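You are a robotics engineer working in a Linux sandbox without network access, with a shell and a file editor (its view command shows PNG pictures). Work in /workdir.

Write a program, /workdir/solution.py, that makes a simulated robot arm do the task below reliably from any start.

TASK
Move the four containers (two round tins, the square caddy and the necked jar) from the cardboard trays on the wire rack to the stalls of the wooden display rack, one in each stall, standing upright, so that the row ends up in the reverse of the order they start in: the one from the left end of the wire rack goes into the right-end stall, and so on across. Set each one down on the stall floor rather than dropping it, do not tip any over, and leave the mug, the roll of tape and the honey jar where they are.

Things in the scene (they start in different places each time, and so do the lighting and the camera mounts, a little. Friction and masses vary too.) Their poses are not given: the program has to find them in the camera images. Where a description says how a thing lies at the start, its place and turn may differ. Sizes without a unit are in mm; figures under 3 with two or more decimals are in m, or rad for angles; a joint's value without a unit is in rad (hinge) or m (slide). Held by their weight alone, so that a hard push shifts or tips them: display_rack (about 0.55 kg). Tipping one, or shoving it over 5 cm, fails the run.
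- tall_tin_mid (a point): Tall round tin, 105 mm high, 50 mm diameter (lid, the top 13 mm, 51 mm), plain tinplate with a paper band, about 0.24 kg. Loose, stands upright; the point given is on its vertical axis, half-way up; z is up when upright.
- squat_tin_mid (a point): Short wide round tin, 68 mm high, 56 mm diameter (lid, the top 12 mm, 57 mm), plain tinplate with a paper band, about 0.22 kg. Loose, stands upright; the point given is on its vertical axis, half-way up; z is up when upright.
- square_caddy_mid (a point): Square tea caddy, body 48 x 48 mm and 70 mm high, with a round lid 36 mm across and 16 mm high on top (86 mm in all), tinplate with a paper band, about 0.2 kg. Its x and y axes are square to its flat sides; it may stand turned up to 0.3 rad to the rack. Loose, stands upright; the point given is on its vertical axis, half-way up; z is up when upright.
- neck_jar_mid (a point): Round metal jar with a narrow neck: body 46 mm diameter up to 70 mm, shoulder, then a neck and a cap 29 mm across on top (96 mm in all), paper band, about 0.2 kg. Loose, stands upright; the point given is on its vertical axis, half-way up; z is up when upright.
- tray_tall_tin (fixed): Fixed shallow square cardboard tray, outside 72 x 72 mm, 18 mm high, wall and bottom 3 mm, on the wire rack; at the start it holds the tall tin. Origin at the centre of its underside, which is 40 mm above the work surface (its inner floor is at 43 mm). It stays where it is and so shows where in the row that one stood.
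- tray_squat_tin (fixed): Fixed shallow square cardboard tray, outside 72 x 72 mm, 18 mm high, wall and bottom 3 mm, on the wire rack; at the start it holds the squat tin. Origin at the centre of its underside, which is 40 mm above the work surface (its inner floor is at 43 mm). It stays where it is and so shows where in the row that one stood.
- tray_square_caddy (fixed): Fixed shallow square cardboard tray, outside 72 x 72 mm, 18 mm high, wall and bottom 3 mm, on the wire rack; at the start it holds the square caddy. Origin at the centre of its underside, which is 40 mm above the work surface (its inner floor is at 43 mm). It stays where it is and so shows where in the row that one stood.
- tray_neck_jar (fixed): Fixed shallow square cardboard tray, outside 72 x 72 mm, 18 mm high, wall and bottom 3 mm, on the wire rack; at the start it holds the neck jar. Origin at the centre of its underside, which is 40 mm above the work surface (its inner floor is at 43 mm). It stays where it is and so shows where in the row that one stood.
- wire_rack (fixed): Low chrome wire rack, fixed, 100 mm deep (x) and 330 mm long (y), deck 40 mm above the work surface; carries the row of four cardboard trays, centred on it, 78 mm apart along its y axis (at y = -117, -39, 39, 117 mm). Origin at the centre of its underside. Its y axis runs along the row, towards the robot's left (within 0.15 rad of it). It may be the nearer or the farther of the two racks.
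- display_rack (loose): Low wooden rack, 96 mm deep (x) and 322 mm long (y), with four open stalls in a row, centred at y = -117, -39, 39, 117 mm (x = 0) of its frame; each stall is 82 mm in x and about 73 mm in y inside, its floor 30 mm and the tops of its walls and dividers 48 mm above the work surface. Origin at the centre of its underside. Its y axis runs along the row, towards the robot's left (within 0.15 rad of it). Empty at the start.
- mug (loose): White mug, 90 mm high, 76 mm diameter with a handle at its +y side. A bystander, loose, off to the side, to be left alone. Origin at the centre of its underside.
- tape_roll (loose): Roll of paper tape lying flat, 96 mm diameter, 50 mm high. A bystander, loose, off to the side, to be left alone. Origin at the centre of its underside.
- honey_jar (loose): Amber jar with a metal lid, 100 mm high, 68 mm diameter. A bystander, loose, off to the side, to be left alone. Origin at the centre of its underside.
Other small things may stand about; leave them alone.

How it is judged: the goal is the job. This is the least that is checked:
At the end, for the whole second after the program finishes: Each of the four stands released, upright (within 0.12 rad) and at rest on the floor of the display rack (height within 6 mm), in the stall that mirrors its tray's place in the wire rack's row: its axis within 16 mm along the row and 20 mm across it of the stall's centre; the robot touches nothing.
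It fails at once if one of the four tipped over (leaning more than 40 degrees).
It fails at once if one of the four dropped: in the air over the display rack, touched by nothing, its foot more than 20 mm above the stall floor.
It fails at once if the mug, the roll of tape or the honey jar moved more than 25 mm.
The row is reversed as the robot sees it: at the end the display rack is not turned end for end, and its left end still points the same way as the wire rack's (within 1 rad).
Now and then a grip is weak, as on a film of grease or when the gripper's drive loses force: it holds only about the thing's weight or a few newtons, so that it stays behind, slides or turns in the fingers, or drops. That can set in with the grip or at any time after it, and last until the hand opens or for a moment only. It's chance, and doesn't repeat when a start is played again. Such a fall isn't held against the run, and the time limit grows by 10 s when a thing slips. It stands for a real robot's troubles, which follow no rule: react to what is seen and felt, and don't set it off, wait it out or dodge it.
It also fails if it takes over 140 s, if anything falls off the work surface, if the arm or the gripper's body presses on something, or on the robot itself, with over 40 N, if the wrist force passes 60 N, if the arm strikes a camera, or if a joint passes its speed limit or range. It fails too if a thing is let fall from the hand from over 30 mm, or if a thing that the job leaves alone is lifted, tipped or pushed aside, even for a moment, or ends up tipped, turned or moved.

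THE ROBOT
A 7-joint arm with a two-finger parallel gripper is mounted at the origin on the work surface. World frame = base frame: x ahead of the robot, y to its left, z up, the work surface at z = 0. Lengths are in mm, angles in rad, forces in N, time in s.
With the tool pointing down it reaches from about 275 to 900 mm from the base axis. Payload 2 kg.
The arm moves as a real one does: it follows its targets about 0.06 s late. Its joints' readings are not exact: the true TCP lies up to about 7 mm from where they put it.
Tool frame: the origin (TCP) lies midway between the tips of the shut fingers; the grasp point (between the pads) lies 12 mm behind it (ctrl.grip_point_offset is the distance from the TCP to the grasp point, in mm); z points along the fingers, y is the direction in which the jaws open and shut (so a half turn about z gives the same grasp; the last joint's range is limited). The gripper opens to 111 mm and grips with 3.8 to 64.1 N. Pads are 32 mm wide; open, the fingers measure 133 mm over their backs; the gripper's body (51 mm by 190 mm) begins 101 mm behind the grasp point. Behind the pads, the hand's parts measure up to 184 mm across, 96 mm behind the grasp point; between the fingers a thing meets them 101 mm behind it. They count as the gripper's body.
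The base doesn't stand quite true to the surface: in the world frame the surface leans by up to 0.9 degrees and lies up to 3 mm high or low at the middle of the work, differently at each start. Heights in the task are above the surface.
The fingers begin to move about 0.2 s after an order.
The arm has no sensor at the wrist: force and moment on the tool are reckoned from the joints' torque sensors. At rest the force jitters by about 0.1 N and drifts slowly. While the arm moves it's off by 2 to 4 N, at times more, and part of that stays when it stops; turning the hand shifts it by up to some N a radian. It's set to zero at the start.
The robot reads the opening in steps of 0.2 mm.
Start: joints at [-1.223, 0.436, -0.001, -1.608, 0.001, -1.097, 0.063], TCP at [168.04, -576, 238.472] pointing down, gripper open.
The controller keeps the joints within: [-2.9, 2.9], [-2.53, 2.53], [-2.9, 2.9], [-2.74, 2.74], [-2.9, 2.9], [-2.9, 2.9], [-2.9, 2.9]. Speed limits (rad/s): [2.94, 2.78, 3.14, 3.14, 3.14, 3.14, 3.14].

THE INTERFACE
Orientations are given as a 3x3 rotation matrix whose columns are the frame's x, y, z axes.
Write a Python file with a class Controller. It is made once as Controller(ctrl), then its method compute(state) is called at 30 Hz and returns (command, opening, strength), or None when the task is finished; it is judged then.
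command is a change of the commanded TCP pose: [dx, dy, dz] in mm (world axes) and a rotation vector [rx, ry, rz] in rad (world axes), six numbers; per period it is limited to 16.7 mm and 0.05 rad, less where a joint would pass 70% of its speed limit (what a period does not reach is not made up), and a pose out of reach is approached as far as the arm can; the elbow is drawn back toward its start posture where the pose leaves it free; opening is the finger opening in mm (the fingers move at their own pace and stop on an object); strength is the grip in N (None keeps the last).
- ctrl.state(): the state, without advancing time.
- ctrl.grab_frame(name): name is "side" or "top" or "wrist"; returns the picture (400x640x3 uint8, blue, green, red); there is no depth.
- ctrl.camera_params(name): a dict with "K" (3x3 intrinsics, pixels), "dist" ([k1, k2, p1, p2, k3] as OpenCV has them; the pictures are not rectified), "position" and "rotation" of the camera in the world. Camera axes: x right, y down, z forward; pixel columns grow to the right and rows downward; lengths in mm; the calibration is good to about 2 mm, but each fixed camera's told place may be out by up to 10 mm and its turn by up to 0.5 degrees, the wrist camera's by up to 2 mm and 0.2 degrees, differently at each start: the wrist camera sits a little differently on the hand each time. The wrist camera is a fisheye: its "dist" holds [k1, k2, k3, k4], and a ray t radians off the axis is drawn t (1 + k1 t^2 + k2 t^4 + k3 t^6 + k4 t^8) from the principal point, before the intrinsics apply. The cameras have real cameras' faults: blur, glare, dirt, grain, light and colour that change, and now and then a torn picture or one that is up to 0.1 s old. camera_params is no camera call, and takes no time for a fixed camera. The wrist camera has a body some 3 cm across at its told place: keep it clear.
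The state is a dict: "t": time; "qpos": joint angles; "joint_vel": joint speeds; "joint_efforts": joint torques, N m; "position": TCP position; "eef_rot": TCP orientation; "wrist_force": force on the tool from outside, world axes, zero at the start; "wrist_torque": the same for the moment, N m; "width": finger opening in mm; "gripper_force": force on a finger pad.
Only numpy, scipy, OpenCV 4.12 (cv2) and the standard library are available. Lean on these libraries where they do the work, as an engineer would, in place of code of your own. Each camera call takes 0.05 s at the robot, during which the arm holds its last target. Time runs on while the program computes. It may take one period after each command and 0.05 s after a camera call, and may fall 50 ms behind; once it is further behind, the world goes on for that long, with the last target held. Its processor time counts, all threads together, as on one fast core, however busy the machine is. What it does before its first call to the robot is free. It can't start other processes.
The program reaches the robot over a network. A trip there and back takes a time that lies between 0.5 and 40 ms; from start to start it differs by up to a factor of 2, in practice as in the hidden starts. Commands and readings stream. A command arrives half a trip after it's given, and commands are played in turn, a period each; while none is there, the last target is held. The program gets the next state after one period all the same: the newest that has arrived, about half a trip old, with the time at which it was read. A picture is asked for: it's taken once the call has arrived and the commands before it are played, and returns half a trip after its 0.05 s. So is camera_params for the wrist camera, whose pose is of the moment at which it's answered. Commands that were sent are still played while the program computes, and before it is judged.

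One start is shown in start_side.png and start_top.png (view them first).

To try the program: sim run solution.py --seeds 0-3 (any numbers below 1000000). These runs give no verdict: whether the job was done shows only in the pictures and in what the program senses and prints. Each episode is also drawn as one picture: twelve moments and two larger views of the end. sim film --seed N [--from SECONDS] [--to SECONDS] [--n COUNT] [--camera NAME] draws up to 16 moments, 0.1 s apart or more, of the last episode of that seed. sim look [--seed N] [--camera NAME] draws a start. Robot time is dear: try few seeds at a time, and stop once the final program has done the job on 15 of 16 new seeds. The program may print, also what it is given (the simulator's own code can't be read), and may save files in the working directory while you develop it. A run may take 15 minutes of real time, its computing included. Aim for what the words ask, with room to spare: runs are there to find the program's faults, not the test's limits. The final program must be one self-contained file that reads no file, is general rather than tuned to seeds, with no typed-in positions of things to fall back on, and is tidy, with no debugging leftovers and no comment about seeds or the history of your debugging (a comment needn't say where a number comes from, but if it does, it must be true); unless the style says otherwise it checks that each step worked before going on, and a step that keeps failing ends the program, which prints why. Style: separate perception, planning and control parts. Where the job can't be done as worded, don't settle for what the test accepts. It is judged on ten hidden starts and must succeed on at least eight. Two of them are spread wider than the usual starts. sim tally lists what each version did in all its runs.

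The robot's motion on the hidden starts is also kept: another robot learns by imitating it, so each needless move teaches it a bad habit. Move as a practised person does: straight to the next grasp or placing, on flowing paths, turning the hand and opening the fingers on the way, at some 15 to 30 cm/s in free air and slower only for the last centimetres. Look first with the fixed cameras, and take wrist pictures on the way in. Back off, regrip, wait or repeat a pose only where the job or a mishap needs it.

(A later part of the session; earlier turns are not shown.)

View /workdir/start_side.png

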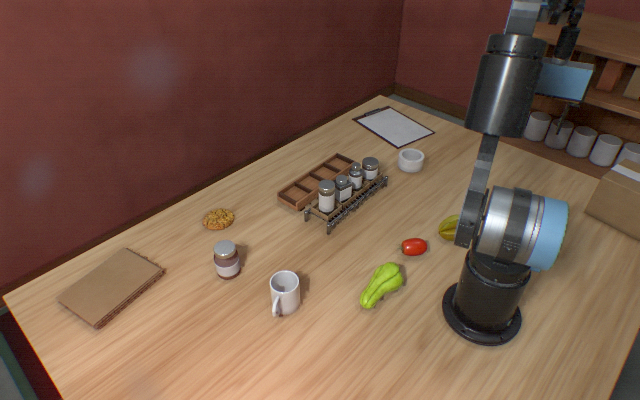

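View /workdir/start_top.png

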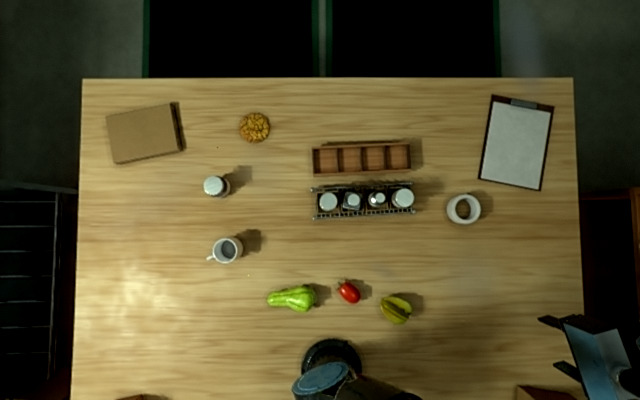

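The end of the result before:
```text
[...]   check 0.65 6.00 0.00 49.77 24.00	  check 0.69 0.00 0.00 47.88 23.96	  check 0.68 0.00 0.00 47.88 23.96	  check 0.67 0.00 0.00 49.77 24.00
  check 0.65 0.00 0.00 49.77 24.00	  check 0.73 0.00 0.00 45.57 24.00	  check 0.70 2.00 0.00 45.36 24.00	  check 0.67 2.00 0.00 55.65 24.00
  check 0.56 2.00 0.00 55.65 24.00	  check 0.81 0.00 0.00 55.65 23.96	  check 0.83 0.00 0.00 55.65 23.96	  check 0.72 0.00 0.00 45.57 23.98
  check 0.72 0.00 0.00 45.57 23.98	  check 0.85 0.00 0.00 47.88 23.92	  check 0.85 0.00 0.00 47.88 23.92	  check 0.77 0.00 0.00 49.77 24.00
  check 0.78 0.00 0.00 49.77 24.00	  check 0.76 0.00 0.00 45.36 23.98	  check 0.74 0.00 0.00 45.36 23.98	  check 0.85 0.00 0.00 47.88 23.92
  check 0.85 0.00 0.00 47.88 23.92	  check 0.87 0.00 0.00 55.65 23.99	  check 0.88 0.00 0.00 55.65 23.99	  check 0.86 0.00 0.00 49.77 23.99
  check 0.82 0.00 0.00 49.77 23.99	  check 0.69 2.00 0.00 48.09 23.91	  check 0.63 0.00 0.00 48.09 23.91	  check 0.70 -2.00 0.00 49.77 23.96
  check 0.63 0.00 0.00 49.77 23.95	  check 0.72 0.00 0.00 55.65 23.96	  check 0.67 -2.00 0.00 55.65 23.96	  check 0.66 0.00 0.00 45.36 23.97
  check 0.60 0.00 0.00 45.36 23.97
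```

```bash
cd /workdir; cat > lg.py <<'E'
import pickle,sys,numpy as np
np.set_printoptions(precision=1,suppress=True,linewidth=170)
d=pickle.load(open('r/%s.pkl'%sys.argv[1],'rb'));p0=None
for st,p,o in d['log']:
    if float(sys.argv[2])<st['t']<float(sys.argv[3]): print('%.2f'%st['t'],p,st['position']-p,st['wrist_force'],'%.1f %.1f %d'%(st['width'],st['gripper_force'],o),round(np.linalg.norm(st['position']-p0['position'])/(st['t']-p0['t']+1e-9)))
    p0=st
E
cat r/15061046.txt; python3 lg.py 15061046 4.6 8.2; grep -e register -e touch -e '^[a-z]' r/15115863.txt r/15069013.txt -h
```

```text
['necked jar', 'square caddy', 'squat tin', 'tall tin'] 0.55 0.65 0.67 63
register [9. 3. 4.] 0.47
  item tall tin [-1.7 -0.3  0. ] 0.00 0.53
tall tin 0 3.77
  item tall tin [0.  0.3 0. ] 0.00 0.54
  in stall [-142.6  110.    13. ] 0.00
  item squat tin [-1.5  0.   0. ] 0.00 0.66
  rack [ 3.8 -0.3 -5.3] 0.01 0.58
  grip 49.77 24.00 [-0.2  0.  54.9] [ 0.7  1.9 -2. ]
  check 0.80 2.00 0.00 49.77 24.00
  carry 62.00
  check 0.72 2.00 0.00 49.77 24.00
  rack [0. 0. 0.] 0.00 0.57
  touch [ 1.4  1.  15.4] False [26.6]
  check 0.75 12.00 0.00 49.98 10.99
  item tall tin [-0.8  2.4  0. ] 0.00 0.55
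  in stall [-0.2  2.7  0. ] 0.00
squat tin 0 7.91
  item squat tin [-0.2 -0.7  0. ] 0.00 0.56
  in stall [-152.1  -41.7   18.1] 0.00
  item square caddy [ 1.5 -2.5  0. ] 0.08 0.47
  rack [0.2 0.4 0. ] 0.00 0.56
  grip 55.65 23.99 [ 0.7  0.1 31.1] [0.1 2.2 0.7]
  check 0.84 2.00 0.00 55.65 24.00
  carry 62.00
  check 0.80 2.00 0.00 55.65 24.00
  rack [0.4 0.  0. ] 0.00 0.48
  touch [-0.5  0.8  4.3] False [ 0.4 -0.7 23.4]
  item squat tin [ 0.  -0.3  0. ] 0.00 0.57
  in stall [-0.5  0.4  0. ] 0.00
square caddy 0 12.91
  item square caddy [0.4 0.  0. ] -0.05 0.40
  in stall [-154.  -201.7   15.1] 0.00
  item necked jar [ 2.  -2.8  0. ] 0.00 0.53
  rack [0.3 0.9 0. ] 0.00 0.43
  grip 47.88 23.94 [ 0.  -0.5 37.2] [ 1.1  0.4 -1.4]
  check 0.87 0.00 0.00 47.88 23.94
  carry 62.00
  check 0.84 0.00 0.00 47.88 23.94
  rack [0. 0. 0.] 0.00 0.38
  touch [ 0.3 -0.2  0.2] False [ 0.3 -0.1  0.2 19.5]
  item square caddy [-0.5  0.4  0. ] 0.05 0.43
  in stall [-0.1  0.2  0. ] 0.00
necked jar 0 17.93
  item necked jar [-0.3 -0.7  0. ] 0.00 0.39
  rack [0.2 0.3 0. ] 0.00 0.33
  grip 45.36 26.45 [ 0.7  0.3 39.2] [-3.   4.8  3.6]
  check 0.82 0.00 0.00 45.36 23.98
  carry 62.00
  check 0.74 0.00 0.00 45.36 23.98
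  rack [-0.3 -0.4  0. ] 0.00 0.37
  touch [ 0.2  0.  -0.3] False [0.2 0.6 0.4 6.5]
  item necked jar [-0.2 -0.2  0. ] 0.00 0.39
  in stall [ 0.1 -0.2  0. ] 0.00
  item tall tin [-0.5  0.   0. ] 0.00 0.52
  in stall [-1.4  1.4 -2.8] 0.00
  item squat tin [0.5 1.5 0. ] 0.00 0.67
  in stall [-0.3  1.1  0.2] 0.00
  item square caddy [1.  0.3 0. ] 0.01 0.50
  in stall [1.  0.8 0.3] 0.00
  item necked jar [ 0.5 -1.1  0. ] 0.00 0.47
  in stall [ 0.8 -1.3  0. ] 0.00
4.61 [557.9  75.  101.5] [-0.3 -0.2 -1. ] [1.  2.5 1.6] 80.0 0.0 0 4
4.64 [557.9  75.  101.5] [-0.3 -0.2 -0.9] [0.7 2.3 0.9] 80.0 0.0 0 4
4.67 [557.9  75.  101.5] [-0.4 -0.2 -0.7] [1.  2.6 0.8] 80.0 0.0 0 6
4.88 [557.9  75.  101.5] [-0.1 -0.2  0.3] [1.2 2.2 0.5] 68.2 0.0 0 5
4.91 [557.9  75.  101.5] [-0.1 -0.1  0.3] [1.3 2.  0.4] 59.9 0.0 0 2
4.94 [557.9  75.  101.5] [ 0.  -0.   0.3] [0.9 1.4 2.4] 50.8 2.7 0 5
4.97 [557.9  75.  101.9] [-0.   0.1 -0. ] [ 0.7  1.9 -2. ] 49.8 24.0 0 3
5.01 [557.9  75.  102.7] [-0.   0.1 -0.7] [ 0.7  2.3 -3. ] 49.8 24.0 0 3
5.04 [557.9  75.  103.9] [-0.1 -0.  -1.8] [ 0.6  2.2 -3.2] 49.8 24.0 0 4
5.08 [557.9  75.  105.8] [ 0.  -0.1 -3.6] [ 0.9  2.3 -3.4] 49.8 24.0 0 6
5.11 [557.9  75.  108.4] [-0.  -0.1 -5.9] [ 0.8  2.6 -4. ] 49.8 24.0 0 8
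5.14 [557.9  75.  111.6] [-0.3 -0.2 -8.6] [ 0.7  2.9 -5. ] 49.8 24.0 0 17
5.17 [557.9  75.  115.2] [ -0.7  -0.2 -11.1] [ 1.2  2.9 -5. ] 49.8 24.0 0 34
5.21 [557.9  75.  118.8] [ -1.   -0.2 -13. ] [ 2.   2.4 -4.8] 49.8 24.0 0 54
5.24 [557.9  75.  122.3] [ -1.3  -0.1 -13.9] [ 0.9  1.6 -5.4] 49.8 24.0 0 78
5.28 [557.9  75.  125.5] [ -1.3  -0.1 -13.7] [ 1.1  0.7 -3.5] 49.8 24.0 0 102
5.31 [557.9  75.  130.6] [ -1.1  -0.1 -14.8] [ 1.3  1.6 -4.7] 49.8 24.0 0 121
5.34 [559.6  74.5 133.4] [ -2.2   0.4 -13.3] [ 0.7  1.7 -5.1] 49.8 24.0 0 129
5.45 [561.5  74.  136.2] [-2.3  1.2 -3.3] [ 1.1  2.3 -2.3] 49.8 24.0 0 120
5.48 [564.2  73.1 139. ] [-4.2  2.1 -4.4] [ 1.5  2.4 -3.7] 49.8 24.0 0 55
5.52 [567.7  72.  141.4] [-7.5  3.3 -5.5] [ 0.8  2.3 -4.5] 49.8 24.0 0 39
5.55 [572.1  70.3 143. ] [-11.5   4.8  -5.7] [-1.   2.5 -5.5] 49.8 24.0 0 46
5.58 [577.1  68.2 144. ] [-15.2   6.5  -4.5] [-0.9  3.1 -5.7] 49.8 24.0 0 78
5.62 [582.8  65.5 144.6] [-17.8   8.3  -2.5] [-2.7  3.4 -4.6] 49.8 24.0 0 121
5.65 [588.9  62.  144.8] [-19.4  10.5  -0.3] [-2.3  2.3 -4.2] 49.8 24.0 0 158
5.68 [595.3  57.7 144.9] [-20.3  13.1   1.6] [-1.1  4.  -2.7] 49.8 24.0 0 183
5.72 [601.7  52.4 144.9] [-20.8  16.    3. ] [-1.1  4.3 -2.1] 49.8 24.0 0 197
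5.75 [608.   46.2 144.9] [-20.8  19.1   3.6] [-1.9  4.5 -2.8] 49.8 24.0 0 211
5.78 [613.9  39.3 144.9] [-20.2  22.2   3.7] [-0.5  4.8 -3.5] 49.8 24.0 0 224
5.82 [619.2  31.8 144.9] [-19.1  25.    3.3] [-0.5  3.7 -2.3] 49.8 24.0 0 240
5.85 [624.   24.  144.9] [-17.5  27.3   2.7] [ 0.9  3.6 -2.5] 49.8 24.0 0 256
5.88 [628.3  15.8 144.9] [-15.7  28.9   2. ] [-0.5  4.2 -2.3] 49.8 24.0 0 270
5.92 [632.1   7.4 144.9] [-13.8  29.9   1.3] [ 0.2  4.5 -2.9] 49.8 24.0 0 279
5.95 [635.5  -1.2 144.9] [-12.1  30.4   0.7] [ 0.3  2.8 -3.5] 49.8 24.0 0 286
5.98 [638.5  -9.9 144.9] [-10.7  30.6   0.3] [ 1.7  4.  -3.7] 49.8 24.0 0 290
6.02 [641.1 -18.7 144.9] [-9.5 30.6 -0.1] [ 2.1  4.9 -3.7] 49.8 24.0 0 290
6.05 [643.5 -27.6 144.9] [-8.4 30.4 -0.2] [ 2.   3.8 -3.9] 49.8 24.0 0 290
6.08 [645.6 -36.6 144.9] [-7.5 30.4 -0.2] [ 1.4  3.  -3.7] 49.8 24.0 0 286
6.12 [647.5 -45.6 144.9] [-6.7 30.3 -0. ] [ 1.   3.2 -4.1] 49.8 24.0 0 285
6.15 [649.1 -54.7 144.9] [-5.9 30.3  0.2] [ 1.3  2.3 -4.2] 49.8 24.0 0 283
6.18 [650.6 -63.8 144.9] [-5.2 30.4  0.3] [ 1.3  2.7 -2.6] 49.8 24.0 0 279
6.22 [652.  -72.9 144.9] [-4.7 30.4  0.5] [ 1.4  3.2 -1.4] 49.8 24.0 0 279
6.25 [653.2 -82.1 144.9] [-4.1 30.4  0.6] [ 1.4  4.  -0.8] 49.8 24.0 0 279
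6.28 [654.3 -91.2 144.9] [-3.7 30.5  0.8] [ 0.3  3.1 -3. ] 49.8 24.0 0 277
6.32 [ 655.3 -100.4  144.9] [-3.4 30.5  0.9] [ 0.   1.8 -1.5] 49.8 24.0 0 276
6.35 [ 656.3 -109.6  144.9] [-3.1 30.5  0.9] [ 0.6  1.3 -2.5] 49.8 24.0 0 277
6.38 [ 657.2 -118.7  144.9] [-2.9 30.5  1. ] [ 0.2  2.4 -2.3] 49.8 24.0 0 278
6.42 [ 658.1 -127.9  144.9] [-2.8 30.5  1. ] [ 1.5  3.2 -2.3] 49.8 24.0 0 277
6.45 [ 659.  -137.   144.9] [-2.8 30.5  1. ] [ 1.3  5.2 -3.8] 49.8 24.0 0 277
6.48 [ 660.  -146.1  144.9] [-2.9 30.4  1.1] [ 1.3  3.3 -3.7] 49.8 24.0 0 277
6.52 [ 661.1 -154.9  144.9] [-3.1 30.   1.2] [ 0.5  3.5 -1.8] 49.8 24.0 0 277
6.55 [ 662.3 -163.3  144.9] [-3.4 29.2  1.2] [ 0.4  3.3 -2.2] 49.8 24.0 0 277
6.58 [ 663.7 -171.1  144.9] [-3.9 27.8  1.3] [-0.1  3.5 -2.6] 49.8 24.0 0 277
6.62 [ 665.3 -178.1  144.8] [-4.6 25.7  1.4] [ 1.5  1.2 -2.2] 49.8 24.0 0 272
6.65 [ 667.2 -184.3  144.5] [-5.4 23.1  1.7] [ 0.9  1.4 -3.2] 49.8 24.0 0 267
6.68 [ 669.2 -189.6  143.9] [-6.2 20.   2.4] [ 1.6  2.4 -3. ] 49.8 24.0 0 256
6.72 [ 671.3 -194.   142.8] [-6.8 16.6  3.4] [ 1.7  2.2 -3.3] 49.8 24.0 0 239
6.75 [ 673.3 -197.6  141. ] [-7.2 13.1  5.1] [ 1.6  1.8 -1.5] 49.8 24.0 0 219
6.78 [ 675.2 -200.3  138.5] [-7.1  9.6  7.2] [ 0.6  1.8 -1.4] 49.8 24.0 0 194
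6.82 [ 676.6 -202.2  135.3] [-6.3  6.4  9.5] [ 1.3  2.8 -1.8] 49.8 24.0 0 168
6.85 [ 677.7 -203.4  131.9] [-5.   3.7 11.4] [ 1.   1.2 -1.5] 49.8 24.0 0 145
6.88 [ 678.4 -204.2  128.7] [-3.6  1.7 12.3] [ 2.2  0.4 -1.6] 49.8 24.0 0 127
6.92 [ 679.1 -204.8  125.6] [-2.6  0.6 12.2] [ 1.7  0.8 -0.3] 49.8 24.0 0 118
6.95 [ 680.1 -205.8  120.7] [-2.4  0.9 13.3] [ 0.9  0.8 -0.3] 49.8 24.0 0 123
6.98 [ 679.9 -205.5  117.9] [-1.5  0.6 11.9] [ 2.2  0.3 -2.8] 49.8 24.0 0 128
7.09 [ 679.7 -205.3  114.9] [0.1 0.7 3.4] [ 1.5  0.8 -1.8] 50.0 10.9 0 106
7.12 [ 679.4 -205.1  111.8] [-0.   0.8  5.1] [ 1.6  1.3 -1.8] 50.0 11.0 0 46
7.16 [ 679.2 -204.9  108.4] [0.2 0.9 7.5] [ 1.6  1.1 -1.3] 50.0 11.0 0 31
7.19 [ 679.1 -204.8  105. ] [0.9 1.2 9.8] [ 2.3  1.3 -0.7] 50.0 11.0 0 39
7.22 [ 679.1 -204.8  101.8] [ 1.5  1.4 11.4] [ 2.1  1.5 -0.2] 50.0 11.0 0 52
7.26 [ 679.1 -204.8   98.8] [ 1.7  1.6 12.1] [2.1 1.6 0. ] 50.0 11.0 0 67
7.29 [ 679.1 -204.8   96.3] [ 1.6  1.6 11.9] [3.3 2.2 1.6] 50.0 11.0 0 83
7.33 [ 679.1 -204.8   94. ] [ 1.4  1.5 11.1] [2.5 2.7 1.1] 50.0 11.0 0 93
7.36 [ 679.1 -204.8   92.2] [0.9 1.4 9.4] [ 2.5  2.8 -2.5] 50.0 11.0 0 106
7.39 [ 679.1 -204.8   99. ] [1.4 1.  0. ] [ 4.9  5.9 26.6] 50.0 11.0 0 81
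7.42 [ 679.1 -204.8   99. ] [ 1.5  0.7 -2.2] [-1.   4.1 23.2] 50.2 11.1 80 67
7.53 [ 679.1 -204.8   99. ] [ 0.2  0.4 -2.4] [ 1.   2.2 -3.2] 49.8 24.1 80 12
7.57 [ 679.1 -204.8   99. ] [-0.1  0.5 -1.9] [ 0.4  2.  -3.7] 49.8 24.0 80 19
7.60 [ 679.1 -204.8   99. ] [ 0.   0.6 -1.4] [ 1.   2.1 -4.3] 49.8 24.0 80 14
7.63 [ 679.1 -204.8   99. ] [ 0.1  0.7 -1.2] [ 1.   1.8 -4.6] 49.8 24.0 80 8
7.67 [ 679.1 -204.8   99. ] [ 0.1  0.7 -1.1] [ 0.9  1.9 -5. ] 49.8 24.0 80 4
7.70 [ 679.1 -204.8   99. ] [ 0.   0.6 -1. ] [ 1.   1.9 -5. ] 49.8 24.0 80 4
7.73 [ 679.1 -204.8   99. ] [-0.1  0.5 -1. ] [ 1.2  2.2 -3.4] 50.2 0.4 80 6
7.77 [ 679.1 -204.8   99. ] [-0.2  0.3 -0.9] [ 2.   2.3 -2. ] 54.4 0.0 80 8
7.80 [ 679.1 -204.8   99. ] [-0.4  0.  -0.8] [ 2.   2.3 -2.6] 61.5 0.0 80 9
7.83 [ 679.1 -204.8   99.4] [-0.5 -0.1 -1.2] [ 2.3  2.5 -2.3] 69.7 0.0 86 6
7.94 [ 679.1 -204.8  100.2] [-0.5 -0.3 -1.5] [ 2.2  3.  -2.2] 79.0 0.0 86 4
7.97 [ 679.1 -204.8  101.4] [-0.4 -0.2 -2.7] [ 2.2  3.  -2.5] 79.4 0.0 86 5
8.01 [ 679.1 -204.8  103.3] [-0.4 -0.2 -4.4] [ 2.5  3.2 -2.6] 79.8 0.0 86 6
8.04 [ 679.1 -204.7  106. ] [-0.5 -0.1 -6.6] [ 2.4  3.4 -3.2] 79.8 0.0 86 14
8.07 [ 679.1 -204.7  109.4] [-0.6  0.  -9.2] [ 2.3  2.9 -3.2] 80.0 0.0 86 25
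8.11 [ 679.  -204.7  113.6] [ -0.8  -0.  -12. ] [ 1.4  2.3 -3.6] 80.0 0.0 86 41
8.14 [ 679.  -204.6  118.5] [ -0.8   0.  -14.9] [ 2.   2.3 -3.9] 80.4 0.0 86 62
8.18 [ 678.9 -204.4  124. ] [ -0.9  -0.1 -17.4] [ 2.3  2.5 -3.6] 83.2 0.0 86 88
register [1. 8. 2.] 0.47
square caddy 0 4.42
  touch [-0.5 -0.2 -1.2] False [-1.5 -1.1 -0.4  5.9]
tall tin 0 9.03
  touch [ 0.4  0.1 -1.5] False [ 2.1  2.   1.9 12.8]
necked jar 0 14.52
  touch [-0.8 -1.6  5.2] False [24.2 24.3]
squat tin 0 19.23
  touch [-0.1 -1.4  3.5] False [-1.  -0.5 -0.5 13.5]
register [4. 8. 2.] 0.52
square caddy 0 4.02
  touch [ 0.6 -0.5  0.7] False [ 0.2  0.  -0.3 14.1]
necked jar 0 8.47
  touch [ 0.3 -0.3 -0.7] False [-0.4 -0.8 -0.7 11.1]
squat tin 0 13.78
  touch [ 0.5 -0.4  1.3] False [-0.1  0.2  0.5  7.7]
tall tin 0 18.76
  touch [ 0.4 -0.4  6.3] False [17.9 20.4]
```

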